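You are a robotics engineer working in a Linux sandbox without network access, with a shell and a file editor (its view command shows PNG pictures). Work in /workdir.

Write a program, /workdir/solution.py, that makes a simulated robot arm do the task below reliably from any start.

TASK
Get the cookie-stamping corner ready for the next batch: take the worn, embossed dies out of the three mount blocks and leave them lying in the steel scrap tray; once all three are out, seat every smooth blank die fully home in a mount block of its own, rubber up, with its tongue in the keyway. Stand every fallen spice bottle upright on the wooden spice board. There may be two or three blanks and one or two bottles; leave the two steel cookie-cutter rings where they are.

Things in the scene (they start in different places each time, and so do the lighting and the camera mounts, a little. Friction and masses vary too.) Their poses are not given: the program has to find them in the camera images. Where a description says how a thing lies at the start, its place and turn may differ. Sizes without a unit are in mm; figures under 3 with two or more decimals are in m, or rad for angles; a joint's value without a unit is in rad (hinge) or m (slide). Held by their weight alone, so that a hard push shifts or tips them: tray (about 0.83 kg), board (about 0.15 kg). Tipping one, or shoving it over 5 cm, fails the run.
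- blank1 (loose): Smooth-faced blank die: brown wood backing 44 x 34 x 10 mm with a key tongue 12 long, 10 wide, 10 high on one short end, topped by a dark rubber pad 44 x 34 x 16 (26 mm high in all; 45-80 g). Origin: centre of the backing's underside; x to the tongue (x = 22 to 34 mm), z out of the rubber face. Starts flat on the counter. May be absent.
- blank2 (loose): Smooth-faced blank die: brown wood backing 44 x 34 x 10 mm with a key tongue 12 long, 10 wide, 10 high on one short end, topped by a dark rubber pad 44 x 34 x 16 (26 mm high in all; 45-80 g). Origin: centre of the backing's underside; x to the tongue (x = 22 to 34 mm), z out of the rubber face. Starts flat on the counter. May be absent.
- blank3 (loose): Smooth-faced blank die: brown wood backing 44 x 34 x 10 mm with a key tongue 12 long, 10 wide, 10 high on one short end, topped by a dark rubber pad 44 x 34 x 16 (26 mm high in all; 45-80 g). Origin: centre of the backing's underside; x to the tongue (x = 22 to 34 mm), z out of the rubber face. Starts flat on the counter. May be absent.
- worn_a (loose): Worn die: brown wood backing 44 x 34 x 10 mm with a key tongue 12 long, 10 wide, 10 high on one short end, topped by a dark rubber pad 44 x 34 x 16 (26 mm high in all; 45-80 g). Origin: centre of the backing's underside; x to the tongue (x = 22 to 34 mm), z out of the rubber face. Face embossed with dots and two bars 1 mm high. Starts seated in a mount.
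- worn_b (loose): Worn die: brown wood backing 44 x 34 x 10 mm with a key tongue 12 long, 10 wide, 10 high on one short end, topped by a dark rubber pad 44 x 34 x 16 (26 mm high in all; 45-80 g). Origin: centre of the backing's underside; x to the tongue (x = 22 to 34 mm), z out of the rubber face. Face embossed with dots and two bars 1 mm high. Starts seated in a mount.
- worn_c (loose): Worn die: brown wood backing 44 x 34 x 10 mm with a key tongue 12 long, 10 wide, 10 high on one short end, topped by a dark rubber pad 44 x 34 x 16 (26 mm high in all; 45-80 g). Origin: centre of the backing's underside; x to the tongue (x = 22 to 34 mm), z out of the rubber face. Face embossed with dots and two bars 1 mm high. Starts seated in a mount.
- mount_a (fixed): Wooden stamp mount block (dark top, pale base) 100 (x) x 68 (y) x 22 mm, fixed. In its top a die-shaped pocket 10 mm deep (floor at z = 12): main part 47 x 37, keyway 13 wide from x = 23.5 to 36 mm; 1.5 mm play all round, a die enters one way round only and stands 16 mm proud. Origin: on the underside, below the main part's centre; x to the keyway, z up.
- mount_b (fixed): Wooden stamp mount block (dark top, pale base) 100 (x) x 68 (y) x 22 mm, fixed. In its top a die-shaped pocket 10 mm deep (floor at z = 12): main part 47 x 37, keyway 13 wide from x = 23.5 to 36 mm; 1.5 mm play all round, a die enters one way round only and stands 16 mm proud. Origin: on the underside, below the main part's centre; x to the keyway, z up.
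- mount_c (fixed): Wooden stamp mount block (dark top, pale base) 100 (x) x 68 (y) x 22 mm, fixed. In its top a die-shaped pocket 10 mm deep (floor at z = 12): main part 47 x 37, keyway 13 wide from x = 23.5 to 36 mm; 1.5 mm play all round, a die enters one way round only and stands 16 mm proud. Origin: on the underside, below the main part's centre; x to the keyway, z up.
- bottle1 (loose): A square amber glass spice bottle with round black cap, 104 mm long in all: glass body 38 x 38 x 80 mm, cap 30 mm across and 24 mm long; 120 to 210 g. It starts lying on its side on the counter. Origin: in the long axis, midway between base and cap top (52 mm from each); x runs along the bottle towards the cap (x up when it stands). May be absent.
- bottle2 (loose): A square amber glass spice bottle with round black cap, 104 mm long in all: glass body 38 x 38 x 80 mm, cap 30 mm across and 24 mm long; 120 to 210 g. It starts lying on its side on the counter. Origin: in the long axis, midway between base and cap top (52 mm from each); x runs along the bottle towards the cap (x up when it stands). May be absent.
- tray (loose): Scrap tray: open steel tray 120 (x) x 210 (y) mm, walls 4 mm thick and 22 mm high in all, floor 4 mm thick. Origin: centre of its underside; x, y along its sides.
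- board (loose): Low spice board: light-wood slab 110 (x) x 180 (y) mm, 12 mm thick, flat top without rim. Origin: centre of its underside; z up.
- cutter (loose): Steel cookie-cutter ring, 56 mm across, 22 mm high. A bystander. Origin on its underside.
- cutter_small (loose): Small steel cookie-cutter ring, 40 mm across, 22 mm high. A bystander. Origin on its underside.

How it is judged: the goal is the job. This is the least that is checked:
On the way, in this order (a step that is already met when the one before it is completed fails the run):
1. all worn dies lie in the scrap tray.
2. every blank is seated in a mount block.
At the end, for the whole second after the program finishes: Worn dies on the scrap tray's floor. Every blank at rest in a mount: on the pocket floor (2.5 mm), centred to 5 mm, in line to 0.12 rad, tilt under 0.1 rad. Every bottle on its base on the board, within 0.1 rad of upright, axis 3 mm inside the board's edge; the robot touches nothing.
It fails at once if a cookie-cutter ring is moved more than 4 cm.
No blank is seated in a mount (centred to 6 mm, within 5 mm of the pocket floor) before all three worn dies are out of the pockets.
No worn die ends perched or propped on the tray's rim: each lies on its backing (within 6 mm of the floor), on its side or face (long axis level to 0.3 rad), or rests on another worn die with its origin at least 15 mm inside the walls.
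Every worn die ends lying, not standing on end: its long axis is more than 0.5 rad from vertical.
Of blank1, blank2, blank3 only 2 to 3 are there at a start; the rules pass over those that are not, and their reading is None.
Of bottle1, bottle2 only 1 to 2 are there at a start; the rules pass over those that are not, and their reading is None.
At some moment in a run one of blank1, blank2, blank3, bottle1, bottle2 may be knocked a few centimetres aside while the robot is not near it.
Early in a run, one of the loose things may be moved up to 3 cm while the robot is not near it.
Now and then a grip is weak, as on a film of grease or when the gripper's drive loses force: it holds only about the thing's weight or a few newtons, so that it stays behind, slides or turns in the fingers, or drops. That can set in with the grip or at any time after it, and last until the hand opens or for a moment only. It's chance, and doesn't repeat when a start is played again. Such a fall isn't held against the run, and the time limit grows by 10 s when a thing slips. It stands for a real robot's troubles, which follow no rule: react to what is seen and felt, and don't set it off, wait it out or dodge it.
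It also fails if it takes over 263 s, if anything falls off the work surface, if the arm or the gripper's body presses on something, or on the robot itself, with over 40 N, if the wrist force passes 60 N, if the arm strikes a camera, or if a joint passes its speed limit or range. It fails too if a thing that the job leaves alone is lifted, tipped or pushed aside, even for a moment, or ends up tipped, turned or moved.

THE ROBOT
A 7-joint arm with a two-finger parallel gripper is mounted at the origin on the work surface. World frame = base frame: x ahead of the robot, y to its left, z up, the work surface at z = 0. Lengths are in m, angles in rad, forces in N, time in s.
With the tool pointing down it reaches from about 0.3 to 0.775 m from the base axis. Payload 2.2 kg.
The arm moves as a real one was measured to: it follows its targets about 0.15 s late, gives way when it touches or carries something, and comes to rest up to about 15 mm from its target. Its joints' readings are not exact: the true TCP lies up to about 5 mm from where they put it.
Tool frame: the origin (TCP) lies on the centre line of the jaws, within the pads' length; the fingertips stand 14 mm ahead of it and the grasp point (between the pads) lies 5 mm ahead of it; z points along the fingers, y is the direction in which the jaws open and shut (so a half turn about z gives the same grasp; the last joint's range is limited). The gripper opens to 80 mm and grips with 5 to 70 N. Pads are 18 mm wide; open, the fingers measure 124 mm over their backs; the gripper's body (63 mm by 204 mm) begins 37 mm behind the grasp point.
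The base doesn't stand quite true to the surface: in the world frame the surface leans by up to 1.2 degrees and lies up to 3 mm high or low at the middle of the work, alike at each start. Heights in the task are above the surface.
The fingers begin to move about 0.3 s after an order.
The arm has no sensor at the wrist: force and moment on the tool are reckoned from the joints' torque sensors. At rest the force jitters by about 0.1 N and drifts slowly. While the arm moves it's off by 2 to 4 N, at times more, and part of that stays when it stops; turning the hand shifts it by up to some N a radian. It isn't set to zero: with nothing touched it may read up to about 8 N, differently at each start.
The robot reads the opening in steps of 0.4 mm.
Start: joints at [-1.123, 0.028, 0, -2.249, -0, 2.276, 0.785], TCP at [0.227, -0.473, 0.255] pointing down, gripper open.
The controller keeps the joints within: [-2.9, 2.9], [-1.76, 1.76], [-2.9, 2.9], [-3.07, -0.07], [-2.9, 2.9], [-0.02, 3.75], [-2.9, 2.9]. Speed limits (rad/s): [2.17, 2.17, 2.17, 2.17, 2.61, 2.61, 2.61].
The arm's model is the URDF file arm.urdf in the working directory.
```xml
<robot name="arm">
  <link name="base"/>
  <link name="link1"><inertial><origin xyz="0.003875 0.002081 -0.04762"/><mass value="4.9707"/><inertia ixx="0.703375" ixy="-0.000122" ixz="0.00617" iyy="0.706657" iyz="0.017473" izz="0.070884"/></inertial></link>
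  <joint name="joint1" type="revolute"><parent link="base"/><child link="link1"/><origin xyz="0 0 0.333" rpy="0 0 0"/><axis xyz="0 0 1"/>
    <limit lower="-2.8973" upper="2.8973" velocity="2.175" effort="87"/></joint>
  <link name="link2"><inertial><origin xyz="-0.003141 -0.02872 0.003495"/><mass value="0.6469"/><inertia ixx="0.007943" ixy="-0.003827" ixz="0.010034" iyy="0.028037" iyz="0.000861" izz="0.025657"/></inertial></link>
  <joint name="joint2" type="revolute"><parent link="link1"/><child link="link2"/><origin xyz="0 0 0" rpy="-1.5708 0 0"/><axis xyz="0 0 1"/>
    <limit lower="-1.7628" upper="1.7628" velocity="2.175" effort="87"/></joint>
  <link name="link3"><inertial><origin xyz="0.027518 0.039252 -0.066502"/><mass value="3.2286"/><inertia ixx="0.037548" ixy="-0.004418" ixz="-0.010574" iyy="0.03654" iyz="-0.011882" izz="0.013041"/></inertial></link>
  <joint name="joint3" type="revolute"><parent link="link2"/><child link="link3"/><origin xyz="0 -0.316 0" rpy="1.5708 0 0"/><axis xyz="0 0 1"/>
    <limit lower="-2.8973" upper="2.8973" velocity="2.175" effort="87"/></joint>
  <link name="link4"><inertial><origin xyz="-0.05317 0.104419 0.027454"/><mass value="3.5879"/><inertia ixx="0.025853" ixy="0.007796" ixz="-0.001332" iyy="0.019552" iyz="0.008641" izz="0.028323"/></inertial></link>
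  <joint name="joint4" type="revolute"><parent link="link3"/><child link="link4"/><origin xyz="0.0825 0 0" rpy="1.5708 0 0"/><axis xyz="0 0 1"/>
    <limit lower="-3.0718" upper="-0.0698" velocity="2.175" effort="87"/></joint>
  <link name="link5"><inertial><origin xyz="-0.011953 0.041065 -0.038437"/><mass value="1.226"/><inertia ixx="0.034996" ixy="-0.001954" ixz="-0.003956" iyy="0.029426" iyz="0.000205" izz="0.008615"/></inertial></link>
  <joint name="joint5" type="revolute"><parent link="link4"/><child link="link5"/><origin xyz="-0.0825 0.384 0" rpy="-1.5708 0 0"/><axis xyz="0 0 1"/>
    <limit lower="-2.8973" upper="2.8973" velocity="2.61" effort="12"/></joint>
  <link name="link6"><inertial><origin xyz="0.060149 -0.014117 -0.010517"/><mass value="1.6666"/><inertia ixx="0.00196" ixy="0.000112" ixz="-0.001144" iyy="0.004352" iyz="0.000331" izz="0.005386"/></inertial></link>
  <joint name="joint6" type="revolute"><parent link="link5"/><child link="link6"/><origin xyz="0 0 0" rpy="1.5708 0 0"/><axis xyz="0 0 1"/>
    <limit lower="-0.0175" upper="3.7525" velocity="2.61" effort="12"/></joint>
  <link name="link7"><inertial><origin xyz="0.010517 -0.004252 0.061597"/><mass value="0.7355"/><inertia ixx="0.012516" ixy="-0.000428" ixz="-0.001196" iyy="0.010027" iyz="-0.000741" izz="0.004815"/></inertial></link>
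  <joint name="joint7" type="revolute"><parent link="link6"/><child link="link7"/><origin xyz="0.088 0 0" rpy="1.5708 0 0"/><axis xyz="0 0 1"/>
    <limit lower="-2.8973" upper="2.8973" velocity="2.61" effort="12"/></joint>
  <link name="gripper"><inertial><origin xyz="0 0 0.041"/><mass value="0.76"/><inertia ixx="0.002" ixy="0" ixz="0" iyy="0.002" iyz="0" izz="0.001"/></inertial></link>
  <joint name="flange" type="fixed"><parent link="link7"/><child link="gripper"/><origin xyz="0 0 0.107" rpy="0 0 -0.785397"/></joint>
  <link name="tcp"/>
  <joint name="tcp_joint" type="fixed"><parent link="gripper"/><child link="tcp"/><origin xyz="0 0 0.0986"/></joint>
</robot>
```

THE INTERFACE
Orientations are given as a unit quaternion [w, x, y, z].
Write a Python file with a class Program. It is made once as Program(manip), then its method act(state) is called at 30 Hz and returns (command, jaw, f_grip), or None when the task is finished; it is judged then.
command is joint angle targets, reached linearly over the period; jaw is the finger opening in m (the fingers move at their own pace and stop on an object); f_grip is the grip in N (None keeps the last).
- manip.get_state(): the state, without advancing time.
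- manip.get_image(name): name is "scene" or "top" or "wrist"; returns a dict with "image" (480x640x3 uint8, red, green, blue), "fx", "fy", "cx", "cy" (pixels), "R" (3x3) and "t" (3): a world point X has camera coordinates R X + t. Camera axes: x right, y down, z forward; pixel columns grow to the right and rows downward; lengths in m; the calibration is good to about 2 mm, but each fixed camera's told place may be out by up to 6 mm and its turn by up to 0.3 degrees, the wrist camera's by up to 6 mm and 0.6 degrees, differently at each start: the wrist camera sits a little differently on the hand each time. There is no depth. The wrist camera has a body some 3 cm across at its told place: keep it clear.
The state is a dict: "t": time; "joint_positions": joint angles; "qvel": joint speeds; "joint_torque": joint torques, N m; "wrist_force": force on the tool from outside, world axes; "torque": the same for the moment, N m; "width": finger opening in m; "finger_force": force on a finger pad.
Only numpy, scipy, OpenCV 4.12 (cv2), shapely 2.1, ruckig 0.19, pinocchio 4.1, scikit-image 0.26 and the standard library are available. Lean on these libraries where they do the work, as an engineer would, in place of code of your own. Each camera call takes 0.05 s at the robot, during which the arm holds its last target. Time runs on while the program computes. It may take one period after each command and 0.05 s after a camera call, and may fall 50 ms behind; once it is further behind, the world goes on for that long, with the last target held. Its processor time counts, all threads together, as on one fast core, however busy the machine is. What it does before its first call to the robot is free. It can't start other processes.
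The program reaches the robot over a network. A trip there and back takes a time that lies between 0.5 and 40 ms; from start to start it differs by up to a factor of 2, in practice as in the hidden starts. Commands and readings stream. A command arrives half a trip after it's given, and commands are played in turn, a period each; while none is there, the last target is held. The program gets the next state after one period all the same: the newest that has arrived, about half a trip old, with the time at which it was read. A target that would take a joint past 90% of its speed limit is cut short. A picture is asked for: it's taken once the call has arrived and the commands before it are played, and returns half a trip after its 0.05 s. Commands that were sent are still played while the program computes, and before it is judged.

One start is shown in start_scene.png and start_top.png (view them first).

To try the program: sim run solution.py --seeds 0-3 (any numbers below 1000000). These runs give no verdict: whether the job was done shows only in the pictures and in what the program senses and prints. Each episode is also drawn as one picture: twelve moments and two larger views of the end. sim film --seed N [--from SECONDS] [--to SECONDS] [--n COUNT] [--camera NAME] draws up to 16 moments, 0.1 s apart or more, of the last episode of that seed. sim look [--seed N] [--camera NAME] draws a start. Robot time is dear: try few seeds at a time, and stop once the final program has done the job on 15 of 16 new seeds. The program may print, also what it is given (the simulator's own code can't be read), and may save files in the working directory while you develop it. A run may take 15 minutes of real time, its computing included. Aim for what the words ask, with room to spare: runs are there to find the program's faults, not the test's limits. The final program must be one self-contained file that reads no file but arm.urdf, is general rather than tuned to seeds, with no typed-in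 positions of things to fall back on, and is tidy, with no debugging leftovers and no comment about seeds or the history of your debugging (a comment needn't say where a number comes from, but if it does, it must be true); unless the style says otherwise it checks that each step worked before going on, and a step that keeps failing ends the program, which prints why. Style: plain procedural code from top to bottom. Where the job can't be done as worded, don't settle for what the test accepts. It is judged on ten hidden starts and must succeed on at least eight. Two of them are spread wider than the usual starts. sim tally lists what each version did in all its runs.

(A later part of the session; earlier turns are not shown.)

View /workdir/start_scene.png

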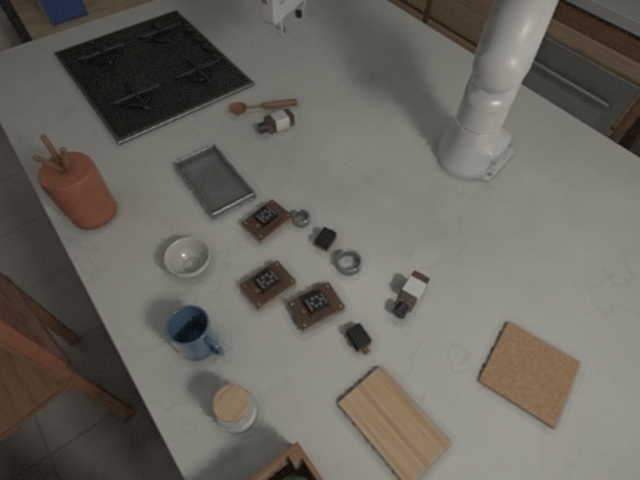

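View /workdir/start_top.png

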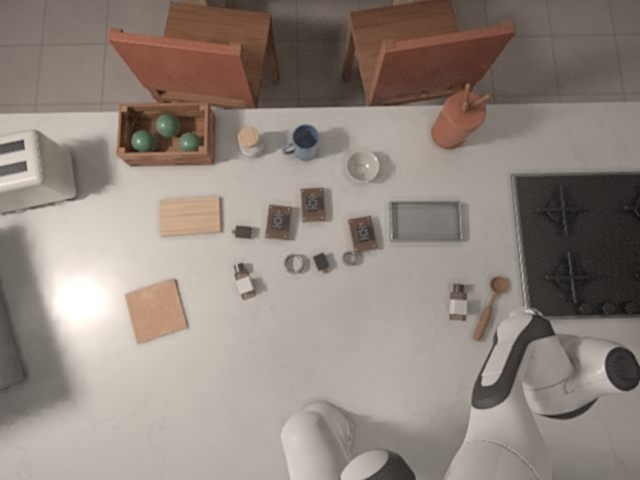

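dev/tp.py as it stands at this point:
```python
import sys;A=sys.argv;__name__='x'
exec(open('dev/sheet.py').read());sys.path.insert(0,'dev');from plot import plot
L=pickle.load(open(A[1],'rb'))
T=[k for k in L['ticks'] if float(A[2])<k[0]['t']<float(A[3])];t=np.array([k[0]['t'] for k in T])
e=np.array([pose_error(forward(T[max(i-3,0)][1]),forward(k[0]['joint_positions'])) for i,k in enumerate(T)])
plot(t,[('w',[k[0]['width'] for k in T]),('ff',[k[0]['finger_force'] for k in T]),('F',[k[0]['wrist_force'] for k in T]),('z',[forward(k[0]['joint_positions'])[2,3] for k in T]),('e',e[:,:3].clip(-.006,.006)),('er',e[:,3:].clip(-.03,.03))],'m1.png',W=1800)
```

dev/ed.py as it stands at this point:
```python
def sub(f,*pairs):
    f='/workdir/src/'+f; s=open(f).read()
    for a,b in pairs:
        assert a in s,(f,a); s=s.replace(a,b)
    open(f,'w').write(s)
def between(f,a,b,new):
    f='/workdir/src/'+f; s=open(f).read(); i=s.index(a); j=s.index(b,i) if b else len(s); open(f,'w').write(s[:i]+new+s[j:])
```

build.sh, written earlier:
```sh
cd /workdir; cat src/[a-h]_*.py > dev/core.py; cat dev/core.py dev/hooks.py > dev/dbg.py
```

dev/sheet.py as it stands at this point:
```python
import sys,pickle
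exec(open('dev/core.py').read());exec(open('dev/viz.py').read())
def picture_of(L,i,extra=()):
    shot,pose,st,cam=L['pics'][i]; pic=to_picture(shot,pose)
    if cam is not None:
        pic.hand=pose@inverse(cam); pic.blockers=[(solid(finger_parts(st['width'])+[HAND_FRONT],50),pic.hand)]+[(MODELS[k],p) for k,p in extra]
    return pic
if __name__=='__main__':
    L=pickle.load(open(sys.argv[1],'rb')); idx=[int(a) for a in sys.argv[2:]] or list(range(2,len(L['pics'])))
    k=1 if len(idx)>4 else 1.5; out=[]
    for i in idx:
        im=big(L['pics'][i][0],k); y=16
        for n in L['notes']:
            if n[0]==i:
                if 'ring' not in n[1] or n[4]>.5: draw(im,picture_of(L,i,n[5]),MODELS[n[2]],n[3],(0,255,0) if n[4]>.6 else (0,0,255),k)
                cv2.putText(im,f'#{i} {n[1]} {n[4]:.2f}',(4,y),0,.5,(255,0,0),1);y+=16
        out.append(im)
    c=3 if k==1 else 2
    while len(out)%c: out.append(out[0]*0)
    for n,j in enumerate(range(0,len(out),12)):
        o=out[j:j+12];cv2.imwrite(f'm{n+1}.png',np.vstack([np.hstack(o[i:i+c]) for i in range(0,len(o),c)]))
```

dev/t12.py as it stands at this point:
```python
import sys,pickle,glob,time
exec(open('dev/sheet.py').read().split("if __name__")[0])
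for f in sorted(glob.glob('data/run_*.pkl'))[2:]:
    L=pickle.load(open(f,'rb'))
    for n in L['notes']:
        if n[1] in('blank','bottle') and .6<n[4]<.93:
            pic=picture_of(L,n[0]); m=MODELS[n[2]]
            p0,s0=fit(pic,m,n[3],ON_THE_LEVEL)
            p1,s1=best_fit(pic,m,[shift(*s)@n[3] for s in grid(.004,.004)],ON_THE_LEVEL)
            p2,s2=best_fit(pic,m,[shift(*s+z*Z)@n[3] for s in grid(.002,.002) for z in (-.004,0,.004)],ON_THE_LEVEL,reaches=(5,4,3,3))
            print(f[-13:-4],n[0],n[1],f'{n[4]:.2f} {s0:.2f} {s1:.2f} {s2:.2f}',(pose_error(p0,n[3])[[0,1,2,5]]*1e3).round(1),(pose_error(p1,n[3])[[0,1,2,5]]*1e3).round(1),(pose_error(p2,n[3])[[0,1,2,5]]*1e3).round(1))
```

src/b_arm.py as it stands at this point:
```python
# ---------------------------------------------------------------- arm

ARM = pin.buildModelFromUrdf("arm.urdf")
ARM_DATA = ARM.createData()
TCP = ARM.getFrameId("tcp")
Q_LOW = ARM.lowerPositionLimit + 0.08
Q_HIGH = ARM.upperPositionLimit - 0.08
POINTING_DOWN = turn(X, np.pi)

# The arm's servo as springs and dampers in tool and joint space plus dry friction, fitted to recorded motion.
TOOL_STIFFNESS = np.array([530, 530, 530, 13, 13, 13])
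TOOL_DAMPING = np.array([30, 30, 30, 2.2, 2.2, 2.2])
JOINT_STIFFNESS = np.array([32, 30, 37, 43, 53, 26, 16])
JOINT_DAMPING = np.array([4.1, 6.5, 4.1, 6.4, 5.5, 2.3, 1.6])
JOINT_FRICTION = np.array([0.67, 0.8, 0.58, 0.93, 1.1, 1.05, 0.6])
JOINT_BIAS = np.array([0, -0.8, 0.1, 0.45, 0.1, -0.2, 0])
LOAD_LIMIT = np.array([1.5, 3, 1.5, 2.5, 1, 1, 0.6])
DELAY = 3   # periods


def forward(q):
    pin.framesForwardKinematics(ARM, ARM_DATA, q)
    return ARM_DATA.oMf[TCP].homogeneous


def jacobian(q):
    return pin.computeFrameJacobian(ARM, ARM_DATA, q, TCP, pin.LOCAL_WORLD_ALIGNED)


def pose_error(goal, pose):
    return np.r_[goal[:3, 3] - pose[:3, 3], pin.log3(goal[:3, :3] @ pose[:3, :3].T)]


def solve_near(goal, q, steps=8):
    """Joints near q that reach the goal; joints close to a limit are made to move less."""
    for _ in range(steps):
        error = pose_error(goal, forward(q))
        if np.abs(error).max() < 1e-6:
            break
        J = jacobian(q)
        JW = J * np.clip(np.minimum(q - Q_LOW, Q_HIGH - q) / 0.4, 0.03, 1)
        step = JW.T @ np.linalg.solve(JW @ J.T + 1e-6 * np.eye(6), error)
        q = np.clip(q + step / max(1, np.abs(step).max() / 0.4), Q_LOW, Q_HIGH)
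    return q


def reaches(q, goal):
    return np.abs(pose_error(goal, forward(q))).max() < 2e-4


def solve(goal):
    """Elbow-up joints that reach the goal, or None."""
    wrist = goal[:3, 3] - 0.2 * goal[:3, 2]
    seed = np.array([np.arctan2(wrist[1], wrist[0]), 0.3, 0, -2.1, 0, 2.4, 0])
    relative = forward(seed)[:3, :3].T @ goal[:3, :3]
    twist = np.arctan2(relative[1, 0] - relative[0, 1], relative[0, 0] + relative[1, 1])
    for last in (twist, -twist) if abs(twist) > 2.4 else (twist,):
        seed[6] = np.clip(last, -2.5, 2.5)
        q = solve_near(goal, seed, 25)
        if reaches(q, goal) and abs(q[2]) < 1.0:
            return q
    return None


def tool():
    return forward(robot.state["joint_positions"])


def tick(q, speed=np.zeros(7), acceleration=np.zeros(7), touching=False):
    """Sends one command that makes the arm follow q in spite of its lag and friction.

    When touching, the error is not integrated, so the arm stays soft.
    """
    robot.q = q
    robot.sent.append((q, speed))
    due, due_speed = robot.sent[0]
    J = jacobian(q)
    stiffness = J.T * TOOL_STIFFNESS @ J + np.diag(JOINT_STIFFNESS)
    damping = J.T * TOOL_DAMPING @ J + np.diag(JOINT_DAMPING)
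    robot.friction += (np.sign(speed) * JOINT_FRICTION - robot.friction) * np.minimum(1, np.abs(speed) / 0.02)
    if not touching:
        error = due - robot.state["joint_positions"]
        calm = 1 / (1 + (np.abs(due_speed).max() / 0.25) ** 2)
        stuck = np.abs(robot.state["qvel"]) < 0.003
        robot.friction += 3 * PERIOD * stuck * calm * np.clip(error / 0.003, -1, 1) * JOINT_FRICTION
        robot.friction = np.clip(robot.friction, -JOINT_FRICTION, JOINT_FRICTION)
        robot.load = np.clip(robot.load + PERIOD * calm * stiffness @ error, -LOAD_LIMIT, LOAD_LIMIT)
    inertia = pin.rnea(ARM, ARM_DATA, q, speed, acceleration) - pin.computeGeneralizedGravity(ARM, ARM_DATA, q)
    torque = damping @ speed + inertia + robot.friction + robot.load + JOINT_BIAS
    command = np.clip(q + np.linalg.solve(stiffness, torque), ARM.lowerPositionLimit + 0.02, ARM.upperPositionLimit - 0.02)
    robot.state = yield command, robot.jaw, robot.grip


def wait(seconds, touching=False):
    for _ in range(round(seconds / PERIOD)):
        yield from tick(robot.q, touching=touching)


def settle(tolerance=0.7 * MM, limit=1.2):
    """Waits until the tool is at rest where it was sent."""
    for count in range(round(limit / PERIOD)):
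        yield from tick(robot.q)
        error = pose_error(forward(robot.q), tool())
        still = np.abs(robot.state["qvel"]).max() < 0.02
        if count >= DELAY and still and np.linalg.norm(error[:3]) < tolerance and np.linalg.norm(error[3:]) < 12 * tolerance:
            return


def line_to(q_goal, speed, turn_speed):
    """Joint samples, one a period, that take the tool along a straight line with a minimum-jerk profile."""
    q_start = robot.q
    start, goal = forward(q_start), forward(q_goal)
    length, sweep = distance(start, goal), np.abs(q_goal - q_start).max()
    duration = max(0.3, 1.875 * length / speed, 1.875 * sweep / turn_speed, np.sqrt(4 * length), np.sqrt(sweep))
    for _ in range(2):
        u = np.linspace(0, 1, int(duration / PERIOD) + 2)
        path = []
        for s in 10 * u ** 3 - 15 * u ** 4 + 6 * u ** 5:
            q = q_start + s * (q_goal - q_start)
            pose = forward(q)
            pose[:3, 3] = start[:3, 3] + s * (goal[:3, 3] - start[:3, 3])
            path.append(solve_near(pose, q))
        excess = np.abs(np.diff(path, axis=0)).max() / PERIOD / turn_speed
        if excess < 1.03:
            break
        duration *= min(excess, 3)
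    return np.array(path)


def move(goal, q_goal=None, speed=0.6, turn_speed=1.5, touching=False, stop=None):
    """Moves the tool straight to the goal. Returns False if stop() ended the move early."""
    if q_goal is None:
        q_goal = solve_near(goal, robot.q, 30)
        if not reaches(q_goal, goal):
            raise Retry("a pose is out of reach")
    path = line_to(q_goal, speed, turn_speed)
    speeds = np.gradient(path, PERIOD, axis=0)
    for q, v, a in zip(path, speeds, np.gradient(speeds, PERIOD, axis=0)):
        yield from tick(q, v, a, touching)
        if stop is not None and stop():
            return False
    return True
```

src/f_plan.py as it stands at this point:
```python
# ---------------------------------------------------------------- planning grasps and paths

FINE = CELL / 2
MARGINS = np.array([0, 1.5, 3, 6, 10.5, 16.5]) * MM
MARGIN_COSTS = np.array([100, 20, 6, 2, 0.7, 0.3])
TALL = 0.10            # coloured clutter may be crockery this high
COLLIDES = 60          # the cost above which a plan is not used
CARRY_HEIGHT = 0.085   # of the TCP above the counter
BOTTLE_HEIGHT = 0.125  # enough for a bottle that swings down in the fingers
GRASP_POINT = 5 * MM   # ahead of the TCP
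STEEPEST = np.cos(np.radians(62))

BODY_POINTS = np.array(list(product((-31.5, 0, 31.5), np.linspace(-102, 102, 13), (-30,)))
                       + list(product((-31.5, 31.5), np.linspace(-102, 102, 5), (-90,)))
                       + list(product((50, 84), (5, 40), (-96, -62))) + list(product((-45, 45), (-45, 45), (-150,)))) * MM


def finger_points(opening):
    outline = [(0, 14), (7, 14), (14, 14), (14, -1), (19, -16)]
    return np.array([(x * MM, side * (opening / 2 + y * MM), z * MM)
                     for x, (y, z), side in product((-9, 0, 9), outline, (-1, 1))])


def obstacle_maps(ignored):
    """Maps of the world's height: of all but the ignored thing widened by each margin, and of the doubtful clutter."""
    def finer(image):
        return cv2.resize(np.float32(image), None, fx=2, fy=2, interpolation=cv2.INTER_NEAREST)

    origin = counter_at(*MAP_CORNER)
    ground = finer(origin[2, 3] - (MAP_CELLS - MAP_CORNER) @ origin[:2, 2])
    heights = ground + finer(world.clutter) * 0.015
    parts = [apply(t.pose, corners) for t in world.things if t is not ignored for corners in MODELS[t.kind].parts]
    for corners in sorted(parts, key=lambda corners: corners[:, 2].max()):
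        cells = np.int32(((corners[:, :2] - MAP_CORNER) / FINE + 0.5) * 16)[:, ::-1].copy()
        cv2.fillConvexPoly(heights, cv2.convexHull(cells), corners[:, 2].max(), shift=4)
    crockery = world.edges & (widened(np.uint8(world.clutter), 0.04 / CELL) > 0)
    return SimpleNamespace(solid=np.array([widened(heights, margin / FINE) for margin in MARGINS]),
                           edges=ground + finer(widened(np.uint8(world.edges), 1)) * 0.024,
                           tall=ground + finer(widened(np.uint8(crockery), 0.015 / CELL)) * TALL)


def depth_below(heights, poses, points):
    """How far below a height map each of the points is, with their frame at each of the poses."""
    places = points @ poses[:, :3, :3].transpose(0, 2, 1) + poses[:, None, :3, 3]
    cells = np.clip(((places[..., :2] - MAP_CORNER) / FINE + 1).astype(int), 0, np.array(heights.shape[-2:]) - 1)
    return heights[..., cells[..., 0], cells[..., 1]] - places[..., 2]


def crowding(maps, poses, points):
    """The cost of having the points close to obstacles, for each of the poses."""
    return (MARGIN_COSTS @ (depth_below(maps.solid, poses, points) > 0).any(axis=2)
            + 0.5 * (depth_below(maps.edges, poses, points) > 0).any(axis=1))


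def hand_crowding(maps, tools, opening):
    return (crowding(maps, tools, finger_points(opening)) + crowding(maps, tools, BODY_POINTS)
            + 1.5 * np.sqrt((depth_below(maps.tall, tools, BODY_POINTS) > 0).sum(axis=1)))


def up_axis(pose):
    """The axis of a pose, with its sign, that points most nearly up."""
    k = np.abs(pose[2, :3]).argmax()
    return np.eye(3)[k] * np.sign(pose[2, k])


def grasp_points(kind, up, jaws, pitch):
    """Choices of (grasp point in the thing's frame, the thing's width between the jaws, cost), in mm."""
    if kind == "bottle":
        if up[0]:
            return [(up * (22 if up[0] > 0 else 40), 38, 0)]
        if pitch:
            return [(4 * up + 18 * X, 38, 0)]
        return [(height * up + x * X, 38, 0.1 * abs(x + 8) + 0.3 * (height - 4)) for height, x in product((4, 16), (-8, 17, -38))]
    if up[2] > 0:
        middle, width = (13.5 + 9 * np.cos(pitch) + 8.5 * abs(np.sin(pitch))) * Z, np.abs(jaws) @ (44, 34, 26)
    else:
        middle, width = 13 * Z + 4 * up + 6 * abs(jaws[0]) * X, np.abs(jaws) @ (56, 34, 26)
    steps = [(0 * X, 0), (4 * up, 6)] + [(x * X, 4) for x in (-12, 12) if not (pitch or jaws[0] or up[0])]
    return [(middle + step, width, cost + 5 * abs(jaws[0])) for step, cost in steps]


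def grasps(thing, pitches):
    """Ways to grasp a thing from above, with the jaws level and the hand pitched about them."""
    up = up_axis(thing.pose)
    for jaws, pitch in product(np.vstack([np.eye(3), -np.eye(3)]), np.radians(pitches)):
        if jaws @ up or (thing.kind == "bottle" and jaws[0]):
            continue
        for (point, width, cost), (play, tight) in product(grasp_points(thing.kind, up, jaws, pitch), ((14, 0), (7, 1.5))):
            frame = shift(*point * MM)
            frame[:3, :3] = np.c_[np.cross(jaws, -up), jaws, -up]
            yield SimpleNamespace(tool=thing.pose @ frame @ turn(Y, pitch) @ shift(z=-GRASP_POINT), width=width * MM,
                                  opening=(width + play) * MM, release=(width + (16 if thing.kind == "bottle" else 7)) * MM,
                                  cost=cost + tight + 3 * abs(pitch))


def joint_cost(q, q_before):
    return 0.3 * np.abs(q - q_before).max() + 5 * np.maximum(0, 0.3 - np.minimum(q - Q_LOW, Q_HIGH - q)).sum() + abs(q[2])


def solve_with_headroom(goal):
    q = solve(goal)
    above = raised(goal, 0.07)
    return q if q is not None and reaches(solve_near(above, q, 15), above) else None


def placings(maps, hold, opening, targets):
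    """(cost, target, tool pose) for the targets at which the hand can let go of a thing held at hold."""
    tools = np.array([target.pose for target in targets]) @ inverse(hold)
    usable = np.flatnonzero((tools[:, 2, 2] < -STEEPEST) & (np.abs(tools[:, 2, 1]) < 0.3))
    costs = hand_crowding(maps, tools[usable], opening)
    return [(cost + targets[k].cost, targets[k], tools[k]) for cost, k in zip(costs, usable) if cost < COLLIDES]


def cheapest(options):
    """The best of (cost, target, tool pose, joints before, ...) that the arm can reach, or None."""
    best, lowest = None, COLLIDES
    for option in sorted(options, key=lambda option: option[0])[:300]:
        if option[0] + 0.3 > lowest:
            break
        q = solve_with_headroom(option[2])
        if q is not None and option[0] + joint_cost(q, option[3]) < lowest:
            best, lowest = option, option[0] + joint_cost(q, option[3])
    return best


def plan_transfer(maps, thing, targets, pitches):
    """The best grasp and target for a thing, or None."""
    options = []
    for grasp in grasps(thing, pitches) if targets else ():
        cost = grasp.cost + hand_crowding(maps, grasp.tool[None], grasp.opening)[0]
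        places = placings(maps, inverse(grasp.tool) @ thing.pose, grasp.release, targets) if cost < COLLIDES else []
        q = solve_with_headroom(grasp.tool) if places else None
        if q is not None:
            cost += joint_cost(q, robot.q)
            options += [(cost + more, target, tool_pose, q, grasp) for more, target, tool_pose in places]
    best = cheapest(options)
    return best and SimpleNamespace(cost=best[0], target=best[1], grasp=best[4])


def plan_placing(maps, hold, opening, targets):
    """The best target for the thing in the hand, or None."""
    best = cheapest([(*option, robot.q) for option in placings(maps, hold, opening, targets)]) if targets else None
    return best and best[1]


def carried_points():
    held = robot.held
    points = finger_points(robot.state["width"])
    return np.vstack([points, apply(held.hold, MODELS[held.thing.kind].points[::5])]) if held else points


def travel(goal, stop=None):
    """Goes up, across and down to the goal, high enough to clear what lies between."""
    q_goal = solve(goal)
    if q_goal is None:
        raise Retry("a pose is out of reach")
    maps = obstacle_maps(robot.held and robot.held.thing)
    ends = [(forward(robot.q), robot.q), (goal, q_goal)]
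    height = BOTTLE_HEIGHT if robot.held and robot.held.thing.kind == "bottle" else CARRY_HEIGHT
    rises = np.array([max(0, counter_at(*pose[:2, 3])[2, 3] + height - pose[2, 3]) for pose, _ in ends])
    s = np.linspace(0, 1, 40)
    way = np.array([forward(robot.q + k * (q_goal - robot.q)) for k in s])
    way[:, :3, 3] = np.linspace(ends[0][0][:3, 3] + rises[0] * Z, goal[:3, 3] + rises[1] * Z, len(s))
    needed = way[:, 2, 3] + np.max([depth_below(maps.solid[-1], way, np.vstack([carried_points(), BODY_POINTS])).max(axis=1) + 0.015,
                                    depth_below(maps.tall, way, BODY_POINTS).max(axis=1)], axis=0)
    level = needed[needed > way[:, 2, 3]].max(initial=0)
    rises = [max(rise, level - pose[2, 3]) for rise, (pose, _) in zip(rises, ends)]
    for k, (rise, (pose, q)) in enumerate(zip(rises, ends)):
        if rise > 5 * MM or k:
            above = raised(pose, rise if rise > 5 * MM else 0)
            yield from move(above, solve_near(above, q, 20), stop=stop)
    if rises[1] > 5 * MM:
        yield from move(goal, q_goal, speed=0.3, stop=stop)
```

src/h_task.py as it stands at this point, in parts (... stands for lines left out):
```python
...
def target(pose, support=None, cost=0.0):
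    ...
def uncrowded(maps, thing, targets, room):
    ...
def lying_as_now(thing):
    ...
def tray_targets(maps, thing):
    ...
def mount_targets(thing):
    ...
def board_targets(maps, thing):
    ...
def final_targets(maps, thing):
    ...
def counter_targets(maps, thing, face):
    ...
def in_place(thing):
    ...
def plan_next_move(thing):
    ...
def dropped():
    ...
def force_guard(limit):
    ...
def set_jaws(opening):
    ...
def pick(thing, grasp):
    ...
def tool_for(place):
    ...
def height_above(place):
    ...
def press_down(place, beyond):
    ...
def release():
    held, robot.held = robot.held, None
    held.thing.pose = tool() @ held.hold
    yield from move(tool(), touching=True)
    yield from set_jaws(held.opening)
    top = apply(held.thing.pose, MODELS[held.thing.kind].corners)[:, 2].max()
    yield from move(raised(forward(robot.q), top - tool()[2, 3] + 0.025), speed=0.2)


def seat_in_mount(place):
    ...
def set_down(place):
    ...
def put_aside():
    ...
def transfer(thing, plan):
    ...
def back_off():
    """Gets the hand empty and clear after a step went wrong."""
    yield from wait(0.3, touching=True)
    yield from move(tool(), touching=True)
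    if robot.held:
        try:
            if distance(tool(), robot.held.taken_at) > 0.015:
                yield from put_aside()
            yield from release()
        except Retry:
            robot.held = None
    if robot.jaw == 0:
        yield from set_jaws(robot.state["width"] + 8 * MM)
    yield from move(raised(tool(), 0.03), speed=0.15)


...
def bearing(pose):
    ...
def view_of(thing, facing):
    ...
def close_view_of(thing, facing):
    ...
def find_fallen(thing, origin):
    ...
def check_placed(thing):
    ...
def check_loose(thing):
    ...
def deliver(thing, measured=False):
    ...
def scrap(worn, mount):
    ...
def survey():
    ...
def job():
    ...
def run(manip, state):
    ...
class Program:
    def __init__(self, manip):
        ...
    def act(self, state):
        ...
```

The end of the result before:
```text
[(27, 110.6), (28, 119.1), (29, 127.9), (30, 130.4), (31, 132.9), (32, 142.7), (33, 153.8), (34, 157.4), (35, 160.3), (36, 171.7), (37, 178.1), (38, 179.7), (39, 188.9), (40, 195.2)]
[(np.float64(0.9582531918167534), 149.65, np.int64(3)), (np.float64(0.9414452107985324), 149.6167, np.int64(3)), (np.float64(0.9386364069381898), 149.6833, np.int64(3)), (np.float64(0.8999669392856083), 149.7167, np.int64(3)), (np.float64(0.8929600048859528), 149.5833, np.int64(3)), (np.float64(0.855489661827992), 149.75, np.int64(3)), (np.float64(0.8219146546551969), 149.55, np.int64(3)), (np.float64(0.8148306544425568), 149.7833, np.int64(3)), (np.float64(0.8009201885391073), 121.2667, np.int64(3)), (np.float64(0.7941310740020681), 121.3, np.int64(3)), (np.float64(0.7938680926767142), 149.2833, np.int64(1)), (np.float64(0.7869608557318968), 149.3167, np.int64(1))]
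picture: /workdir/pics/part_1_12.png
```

```bash
cd /workdir; export OMP_NUM_THREADS=1; python dev/tp.py data/run_227778899.pkl 142 154; sim film --seed 12 --from 146 --to 153.5 --n 16 --camera scene
```

View /workdir/pics/part_1_12.png

View /workdir/m1.png

```text
picture: /workdir/pics/part_2_12.png
```

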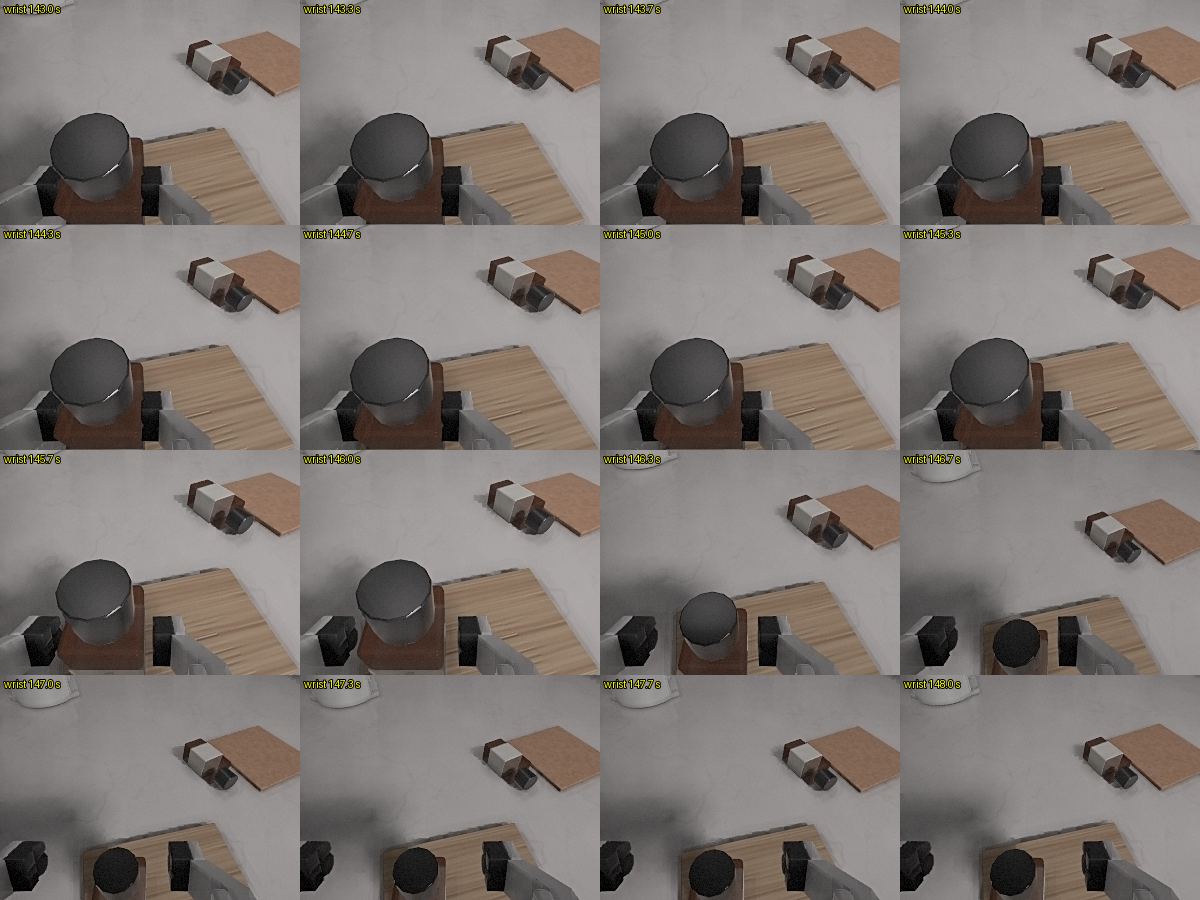

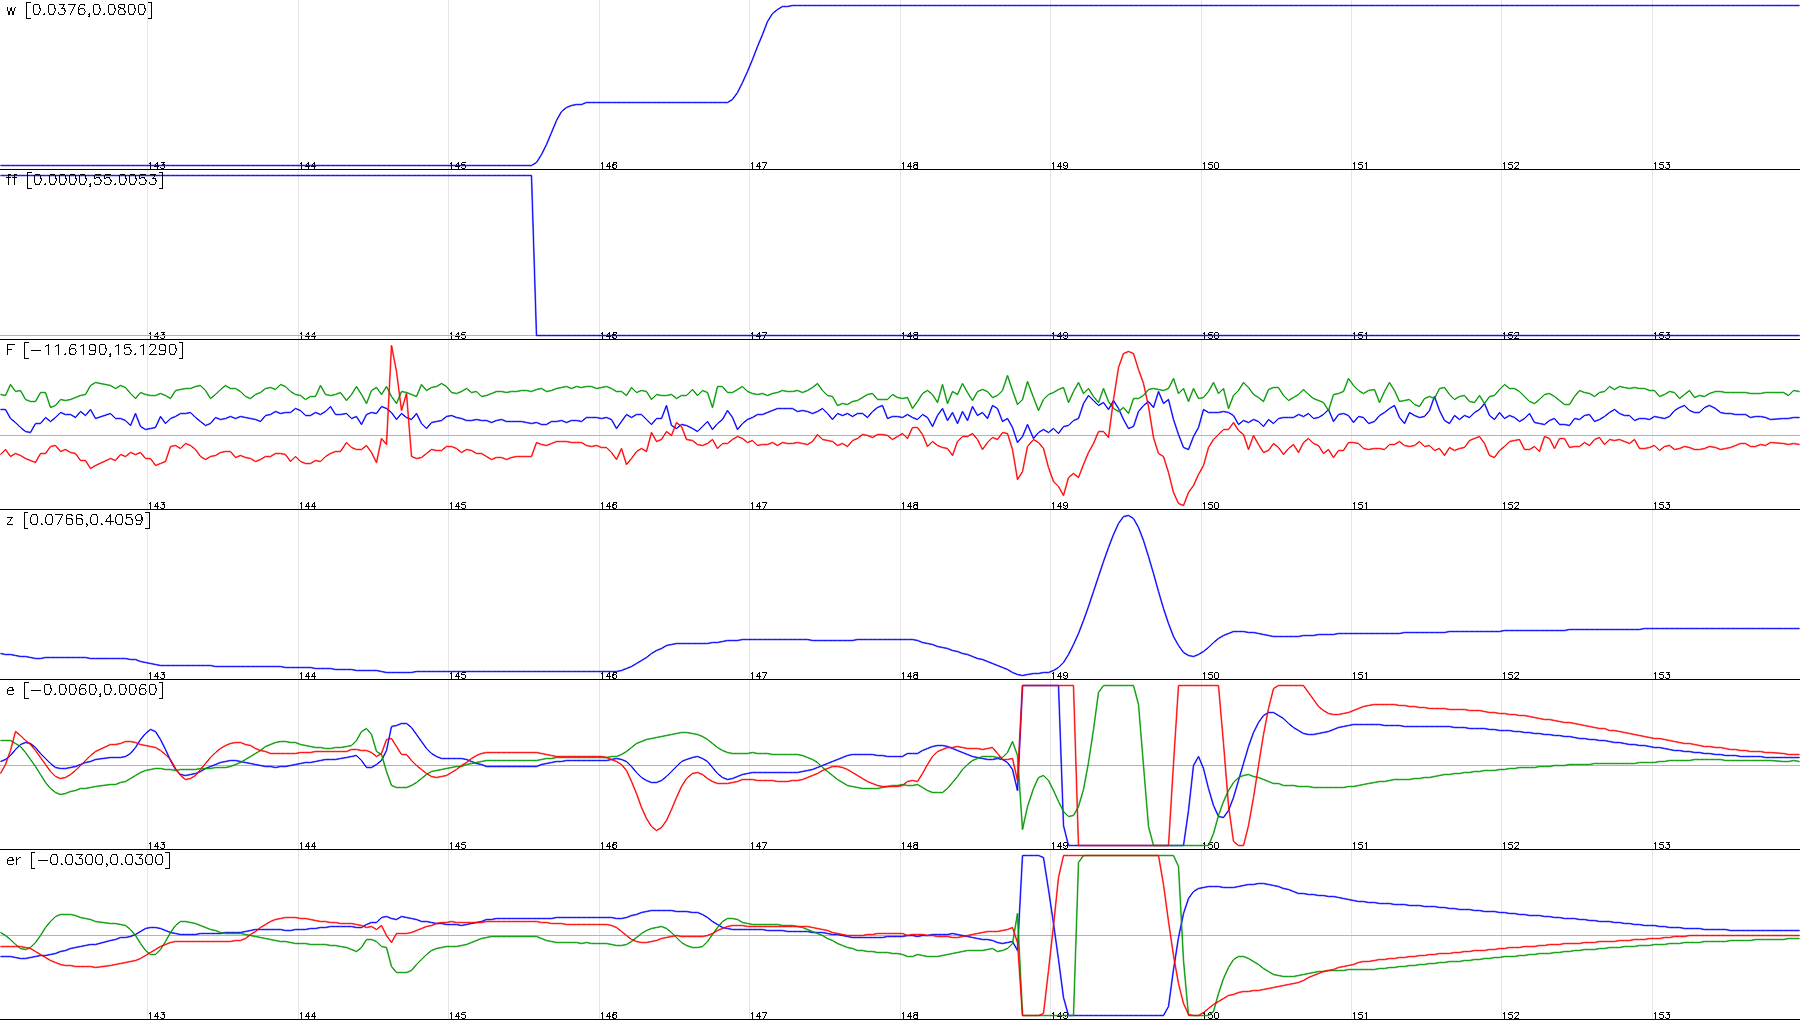

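```bash
cd /workdir; export OMP_NUM_THREADS=1; python - <<'EOF'
import pickle,numpy as np
exec(open('dev/core.py').read())
np.set_printoptions(precision=2,suppress=True,linewidth=170)
L=pickle.load(open('data/run_227778899.pkl','rb'))
for s,q,c in L['ticks']:
    if 146.3<s['t']<154 and (round(s['t']*30)%6==0 or 148.6<s['t']<148.85) or 119.5<s['t']<124 and round(s['t']*30)%8==0: print(round(s['t'],2),q,forward(q)[:3,3],forward(q)[:3,2])
EOF
```

```text
119.73 [ 0.14  1.27  0.12 -0.67  0.27  0.97 -1.92] [0.57 0.19 0.11] [-0.85  0.13 -0.51]
120.0 [ 0.14  1.25  0.12 -0.69  0.27  0.96 -1.92] [0.57 0.19 0.12] [-0.85  0.13 -0.51]
120.27 [ 0.14  1.23  0.12 -0.73  0.27  0.98 -1.92] [0.57 0.19 0.12] [-0.85  0.13 -0.51]
120.53 [ 0.15  1.09  0.1  -0.96  0.25  1.11 -1.87] [0.56 0.19 0.12] [-0.83  0.11 -0.55]
120.8 [ 0.18  0.89  0.09 -1.29  0.22  1.34 -1.7 ] [0.54 0.19 0.12] [-0.77  0.08 -0.64]
121.07 [ 0.23  0.66  0.07 -1.65  0.17  1.63 -1.41] [0.5  0.19 0.12] [-0.65  0.02 -0.76]
121.33 [ 0.32  0.44  0.05 -2.    0.12  1.95 -1.04] [0.46 0.2  0.12] [-0.48 -0.04 -0.88]
121.6 [ 0.41  0.26  0.02 -2.3   0.06  2.26 -0.66] [0.42 0.2  0.12] [-0.29 -0.07 -0.95]
121.87 [ 0.48  0.13  0.01 -2.52  0.01  2.5  -0.35] [0.39 0.2  0.12] [-0.13 -0.06 -0.99]
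122.13 [ 0.52  0.06 -0.01 -2.65 -0.02  2.67 -0.16] [0.36 0.2  0.12] [-0.03 -0.03 -1.  ]
122.4 [ 0.54  0.03 -0.01 -2.7  -0.04  2.73 -0.08] [0.35 0.21 0.12] [ 0.01 -0.01 -1.  ]
122.67 [ 0.54  0.03 -0.01 -2.71 -0.04  2.74 -0.07] [0.35 0.21 0.12] [ 0.01 -0.01 -1.  ]
122.93 [ 0.54  0.13 -0.02 -2.7  -0.04  2.84 -0.07] [0.35 0.21 0.09] [ 0.01 -0.01 -1.  ]
123.2 [ 0.54  0.15 -0.02 -2.7  -0.04  2.85 -0.07] [0.35 0.21 0.09] [ 0.01 -0.01 -1.  ]
123.47 [ 0.54  0.16 -0.02 -2.7  -0.04  2.86 -0.07] [0.35 0.21 0.08] [ 0.01 -0.01 -1.  ]
123.73 [ 0.54  0.18 -0.02 -2.69 -0.04  2.87 -0.07] [0.35 0.21 0.08] [ 0.01 -0.01 -1.  ]
148.62 [ 0.21  1.63  0.3  -0.15  0.1   0.63 -1.82] [0.52 0.2  0.09] [-0.93 -0.   -0.37]
148.65 [ 0.21  1.64  0.28 -0.15  0.11  0.62 -1.82] [0.52 0.2  0.08] [-0.93 -0.01 -0.36]
148.68 [ 0.21  1.65  0.23 -0.15  0.17  0.62 -1.82] [0.52 0.2  0.08] [-0.94 -0.01 -0.34]
148.72 [ 0.18  1.02  0.06 -0.98  0.25  1.14 -1.97] [0.57 0.19 0.15] [-0.79  0.09 -0.61]
148.75 [ 0.04  1.03  0.31 -1.    0.08  1.16 -1.88] [0.57 0.19 0.15] [-0.78  0.09 -0.61]
148.78 [ 0.03  1.03  0.33 -1.01  0.07  1.17 -1.88] [0.57 0.19 0.15] [-0.78  0.09 -0.62]
148.82 [ 0.03  1.02  0.33 -1.02  0.06  1.18 -1.88] [0.57 0.19 0.15] [-0.78  0.08 -0.62]
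```

```bash
cd /workdir; export OMP_NUM_THREADS=1; python - <<'EOF'
import pickle,numpy as np,glob
exec(open('dev/core.py').read())
np.set_printoptions(precision=2,suppress=True,linewidth=170)
for r in (.7,.74,.76,.775,.79,.8):
    print(r,[None if (q:=solve(shift(r,0,z)@POINTING_DOWN)) is None else round(q[3],2) for z in (.02,.04,.09,.14,.17,.22,.26)])
for f in sorted(glob.glob('data/run_*.pkl'))[2:]:
    L=pickle.load(open(f,'rb')); Q=np.array([q for s,q,c in L['ticks']])
    print(f[-13:-4],'q4max',Q[:,3].max().round(2),'maxstep',(np.abs(np.diff(Q,axis=0)).max()*30).round(2),[ (k,round(np.hypot(*p[:2,3]),2)) for k,p in L['world'] if k in('mount','board','tray')])
EOF
```

```text
0.7 [np.float64(-1.53), np.float64(-1.55), np.float64(-1.57), np.float64(-1.58), np.float64(-1.57), np.float64(-1.54), np.float64(-1.5)]
0.74 [np.float64(-1.28), np.float64(-1.3), np.float64(-1.34), np.float64(-1.34), np.float64(-1.33), np.float64(-1.3), np.float64(-1.25)]
0.76 [np.float64(-1.13), np.float64(-1.15), np.float64(-1.19), np.float64(-1.2), np.float64(-1.19), np.float64(-1.15), np.float64(-1.09)]
0.775 [np.float64(-0.99), np.float64(-1.02), np.float64(-1.06), np.float64(-1.07), np.float64(-1.06), np.float64(-1.01), np.float64(-0.94)]
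0.79 [np.float64(-0.79), np.float64(-0.83), np.float64(-0.9), np.float64(-0.91), np.float64(-0.89), np.float64(-0.82), np.float64(-0.7)]
0.8 [None, np.float64(-0.62), np.float64(-0.73), np.float64(-0.75), np.float64(-0.73), np.float64(-0.59), None]
226314103 q4max -1.09 maxstep 1.65 [('mount', np.float64(0.58)), ('mount', np.float64(0.6)), ('mount', np.float64(0.65)), ('board', np.float64(0.72)), ('tray', np.float64(0.72))]
226516910 q4max -0.86 maxstep 2.03 [('mount', np.float64(0.61)), ('mount', np.float64(0.56)), ('mount', np.float64(0.62)), ('board', np.float64(0.71)), ('tray', np.float64(0.66))]
226520138 q4max -0.94 maxstep 1.66 [('mount', np.float64(0.57)), ('mount', np.float64(0.69)), ('mount', np.float64(0.54)), ('board', np.float64(0.65)), ('tray', np.float64(0.69))]
226575005 q4max -0.94 maxstep 1.7 [('mount', np.float64(0.7)), ('mount', np.float64(0.69)), ('mount', np.float64(0.57)), ('board', np.float64(0.62)), ('tray', np.float64(0.7))]
226722891 q4max -1.52 maxstep 1.49 [('mount', np.float64(0.57)), ('mount', np.float64(0.7)), ('mount', np.float64(0.65)), ('board', np.float64(0.67)), ('tray', np.float64(0.6))]
226768961 q4max -1.35 maxstep 1.51 [('mount', np.float64(0.61)), ('mount', np.float64(0.68)), ('mount', np.float64(0.51)), ('board', np.float64(0.69)), ('tray', np.float64(0.72))]
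226831400 q4max -0.77 maxstep 1.53 [('mount', np.float64(0.63)), ('mount', np.float64(0.62)), ('mount', np.float64(0.65)), ('board', np.float64(0.6)), ('tray', np.float64(0.71))]
226999090 q4max -1.52 maxstep 1.49 [('mount', np.float64(0.57)), ('mount', np.float64(0.7)), ('mount', np.float64(0.65)), ('board', np.float64(0.67)), ('tray', np.float64(0.6))]
227024115 q4max -1.1 maxstep 1.5 [('mount', np.float64(0.61)), ('mount', np.float64(0.68)), ('mount', np.float64(0.51)), ('board', np.float64(0.68)), ('tray', np.float64(0.71))]
227099861 q4max -1.12 maxstep 1.5 [('mount', np.float64(0.62)), ('mount', np.float64(0.64)), ('mount', np.float64(0.69)), ('board', np.float64(0.72)), ('tray', np.float64(0.68))]
227538528 q4max -1.04 maxstep 1.52 [('mount', np.float64(0.66)), ('mount', np.float64(0.65)), ('mount', np.float64(0.62)), ('board', np.float64(0.71)), ('tray', np.float64(0.59))]
227699363 q4max -0.75 maxstep 1.54 [('mount', np.float64(0.61)), ('mount', np.float64(0.68)), ('mount', np.float64(0.51)), ('board', np.float64(0.69)), ('tray', np.float64(0.71))]
227708015 q4max -1.52 maxstep 1.52 [('mount', np.float64(0.57)), ('mount', np.float64(0.7)), ('mount', np.float64(0.65)), ('board', np.float64(0.67)), ('tray', np.float64(0.59))]
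227778899 q4max -0.15 maxstep 25.04 [('mount', np.float64(0.58)), ('mount', np.float64(0.65)), ('mount', np.float64(0.71)), ('board', np.float64(0.59)), ('tray', np.float64(0.64))]
```

```bash
cd /workdir/dev; export OMP_NUM_THREADS=1; python - <<'EOF'
from ed import *
sub('b_arm.py',
("Q_HIGH = ARM.upperPositionLimit - 0.08\n","Q_HIGH = ARM.upperPositionLimit - 0.08\nQ_HIGH[3] = -0.6   # short of a straight elbow, which is singular\n"))
between('b_arm.py','def line_to','def move','''def line_to(q_goal, speed, turn_speed):
    """Joint samples, one a period, with a minimum-jerk profile. The tool goes straight if the arm can do that smoothly."""
    q_start = robot.q
    start, goal = forward(q_start), forward(q_goal)
    length, sweep = distance(start, goal), np.abs(q_goal - q_start).max()
    duration = max(0.3, 1.875 * length / speed, 1.875 * sweep / turn_speed, np.sqrt(4 * length), np.sqrt(sweep))
    for _ in range(3):
        u = np.linspace(0, 1, int(duration / PERIOD) + 2)[:, None]
        progress = 10 * u ** 3 - 15 * u ** 4 + 6 * u ** 5
        curved = q_start + progress * (q_goal - q_start)
        poses = np.array([forward(q) for q in curved])
        poses[:, :3, 3] = start[:3, 3] + progress * (goal - start)[:3, 3]
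        straight = np.array([solve_near(pose, q) for pose, q in zip(poses, curved)])
        excess = np.abs(np.diff(straight, axis=0)).max() / PERIOD / turn_speed
        if excess < 1.05 and np.abs(np.diff(straight, 2, axis=0)).max() < 0.03:
            return straight
        duration *= np.clip(excess, 1.1, 1.5)
    return curved


''')
between('f_plan.py','def carried_points','def travel','''def carried_points():
    held = robot.held
    points = finger_points(robot.state["width"])
    return np.vstack([points, apply(held.hold, MODELS[held.thing.kind].points[::5])]) if held else points


def rise_above(q, height, **options):
    """Moves to a height above where the joints q put the tool, turning the hand outward if the arm can't stretch that far."""
    pose = raised(forward(q), height)
    outward = np.cross(pose[:3, 2], pose[:3, 3] - SHOULDER)
    for above in spun(pose, np.arange(0, 0.8, 0.1), outward / np.linalg.norm(outward)):
        q_above = solve_near(above, q, 20)
        if reaches(q_above, above):
            return (yield from move(above, q_above, **options))
    raise Retry("a pose is out of reach")


''')
sub('f_plan.py',('''    for k, (rise, (pose, q)) in enumerate(zip(rises, ends)):
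        if rise > 5 * MM or k:
            above = raised(pose, rise if rise > 5 * MM else 0)
            yield from move(above, solve_near(above, q, 20), stop=stop)
    if rises[1] > 5 * MM:
        yield from move(goal, q_goal, speed=0.3, stop=stop)
''','''    if rises[0] > 5 * MM:
        yield from rise_above(robot.q, rises[0], stop=stop)
    if rises[1] > 5 * MM:
        yield from rise_above(q_goal, rises[1], stop=stop)
    yield from move(goal, q_goal, speed=0.3 if rises[1] > 5 * MM else 0.6, stop=stop)
'''),
("above = raised(goal, 0.07)","above = raised(goal, 0.1)"),
("STEEPEST =","SHOULDER = 0.333 * Z\nSTEEPEST ="),
('''    return 0.3 * np.abs(q - q_before).max() + 5 * np.maximum(0, 0.3 - np.minimum(q - Q_LOW, Q_HIGH - q)).sum() + abs(q[2])''',
'''    cramped = np.maximum(0, 0.3 - np.minimum(q - Q_LOW, Q_HIGH - q)).sum()
    return 0.3 * np.abs(q - q_before).max() + 8 * cramped + abs(q[2])'''))
sub('h_task.py',
("yield from move(raised(forward(robot.q), top - tool()[2, 3] + 0.025), speed=0.2)","yield from rise_above(robot.q, top - tool()[2, 3] + 0.025, speed=0.2)"),
("    yield from move(raised(tool(), 0.03), speed=0.15)","    yield from rise_above(robot.q, 0.03, speed=0.15)"))
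EOF
cd ..; sh dev/build.sh; cat > dev/t13.py <<'EOF'
import pickle,glob,time
exec(open('dev/core.py').read())
np.set_printoptions(precision=2,suppress=True,linewidth=170)
rng=np.random.default_rng(0)
def rnd():
    while True:
        r=rng.uniform(.3,.79);a=rng.uniform(-1,1); t=rng.choice([0,0,0,.35,.6,1.0])
        g=shift(r*np.cos(a),r*np.sin(a),rng.uniform(.085,.2))@turn(Z,rng.uniform(-3.2,3.2))@POINTING_DOWN@turn(Y,t*rng.choice([-1,1]))
        q=solve(g)
        if q is not None: return q
bad=0;worst=0
for i in range(400):
    robot.q=rnd(); g=rnd(); p=line_to(g,.6,1.5)
    P=np.array([forward(q)[:3,3] for q in p]); d=(P[-1]-P[0])/np.linalg.norm(P[-1]-P[0]); off=(P-P[0])-np.outer((P-P[0])@d,d)
    v=np.abs(np.diff(p,axis=0)).max()*30; worst=max(worst,v)
    if np.linalg.norm(off,axis=1).max()>.003: bad+=1; print(i,len(p),round(v,2),np.linalg.norm(off,axis=1).max().round(3),'dip',off[:,2].min().round(3),robot.q,g)
print(bad,worst)
EOF
python dev/t13.py; python dev/t11.py data/run_227708015.pkl
```

```text
1 139 1.5 0.124 dip -0.0 [ 0.73 -0.02 -0.   -2.77 -0.    2.76  2.01] [-0.75 -0.37 -0.   -2.99 -0.    2.62 -0.7 ]
2 155 0.66 0.049 dip -0.019 [ 1.42  0.15 -0.45 -2.75 -0.14  3.49  0.96] [ 0.23 -0.09 -0.21 -2.64 -1.21  2.62  2.78]
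61 136 1.52 0.006 dip -0.0 [-1.6   0.79  0.6  -1.76  1.12  2.57 -1.38] [ 0.86 -0.08 -0.   -2.73 -0.    2.65  1.02]
68 146 0.56 0.189 dip -0.003 [-0.98  0.2  -0.   -2.49 -0.    2.69  1.28] [ 0.46  0.16  0.37 -2.5   1.26  2.67  1.75]
118 73 1.48 0.008 dip -0.0 [ 0.62 -0.16 -0.   -2.83 -0.    2.66 -2.04] [-0.94  0.35 -0.   -2.15 -0.    2.5  -0.31]
126 233 0.52 0.299 dip -0.04 [ 0.06  0.52  0.81 -2.28 -0.24  3.14 -2.82] [-0.98  0.67  0.   -1.43 -0.    2.11 -0.67]
157 113 1.52 0.031 dip -0.0 [ 0.12 -0.21 -0.   -2.94 -0.    2.73  1.44] [-0.84  0.02 -0.   -2.9  -0.    2.92 -1.53]
166 86 1.5 0.005 dip -0.0 [-0.81  0.09 -0.   -2.64 -0.    2.74 -2.19] [ 0.66 -0.19 -0.   -2.68 -0.    2.49 -0.18]
168 69 1.46 0.006 dip -0.0 [-0.62 -0.07  0.17 -2.66  1.71  2.94  1.95] [ 0.28 -0.32  0.12 -2.94  0.07  2.62  2.82]
172 192 0.44 0.28 dip -0.015 [-0.46  1.01 -0.53 -1.76 -0.04  3.64  1.34] [ 0.74 -0.08  0.22 -2.98  0.07  2.91  2.82]
219 84 1.44 0.006 dip -0.0 [ 0.9  -0.16 -0.07 -2.93 -1.13  2.85  2.68] [-0.3   0.2  -0.04 -2.48 -0.1   2.08  0.69]
232 75 1.51 0.018 dip -0.0 [-0.75 -0.02  0.04 -2.62  0.13  2.26  0.97] [ 0.83  0.08 -0.04 -2.81  0.01  2.89  2.75]
293 174 1.5 0.034 dip -0.0 [-0.87  1.1  -0.   -0.96  0.    2.07  2.51] [ 0.96 -0.18 -0.   -2.81 -0.    2.63 -1.65]
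331 129 1.49 0.021 dip -0.0 [-0.83 -0.4  -0.   -2.96 -0.    2.56 -1.13] [ 0.6   0.44 -0.   -1.97 -0.    2.41  1.9 ]
348 145 0.56 0.147 dip -0.023 [-1.06  0.23  0.19 -2.78  0.12  3.35 -2.52] [ 0.37  0.34  0.28 -2.36  0.77  2.39 -1.63]
356 155 1.51 0.015 dip -0.0 [ 1.18  0.12 -0.32 -2.66 -1.01  2.86 -0.49] [-0.65 -0.07  0.02 -2.79 -0.26  3.06  1.1 ]
393 165 0.67 0.16 dip 0.0 [ 0.35  0.22  0.55 -2.32  2.4   2.75 -1.98] [-0.74 -0.37  0.1  -2.88  0.46  2.28 -1.62]
17 1.5732561415585384
0 227708015 9 worn high old 0.95 new 0.95 fallen worn True [ 700.7  -88.3   17.9 -408.1  -55.5 -133.2] 3.1s
1 227708015 10 worn close old 0.96 new 0.96 fallen worn True [ 700.   -85.6   18.8 -397.3  -58.  -131.5] 1.4s
2 227708015 22 blank high old 0.54 new 0.56 fallen blank False [562.2  -3.2   0.1  -2.9  -0.9   0. ] 2.3s
3 227708015 23 blank high old 0.53 new 0.67 fallen blank False [451.3  98.5  -0.3  -2.9  -0.9   0. ] 2.4s
4 227708015 25 blank high old 0.49 new 0.49 fallen blank False [ 422.9 -151.6    0.4   -2.9   -0.9    0. ] 2.4s
5 227708015 26 blank high old 0.58 new 0.54 fallen blank False [415.3 297.   -0.9  -2.9  -0.9   0. ] 2.4s
6 227708015 27 blank high old 0.49 new 0.30 fallen blank False [348.7 265.1  -0.9  -2.9  -0.9   0. ] 2.3s
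```

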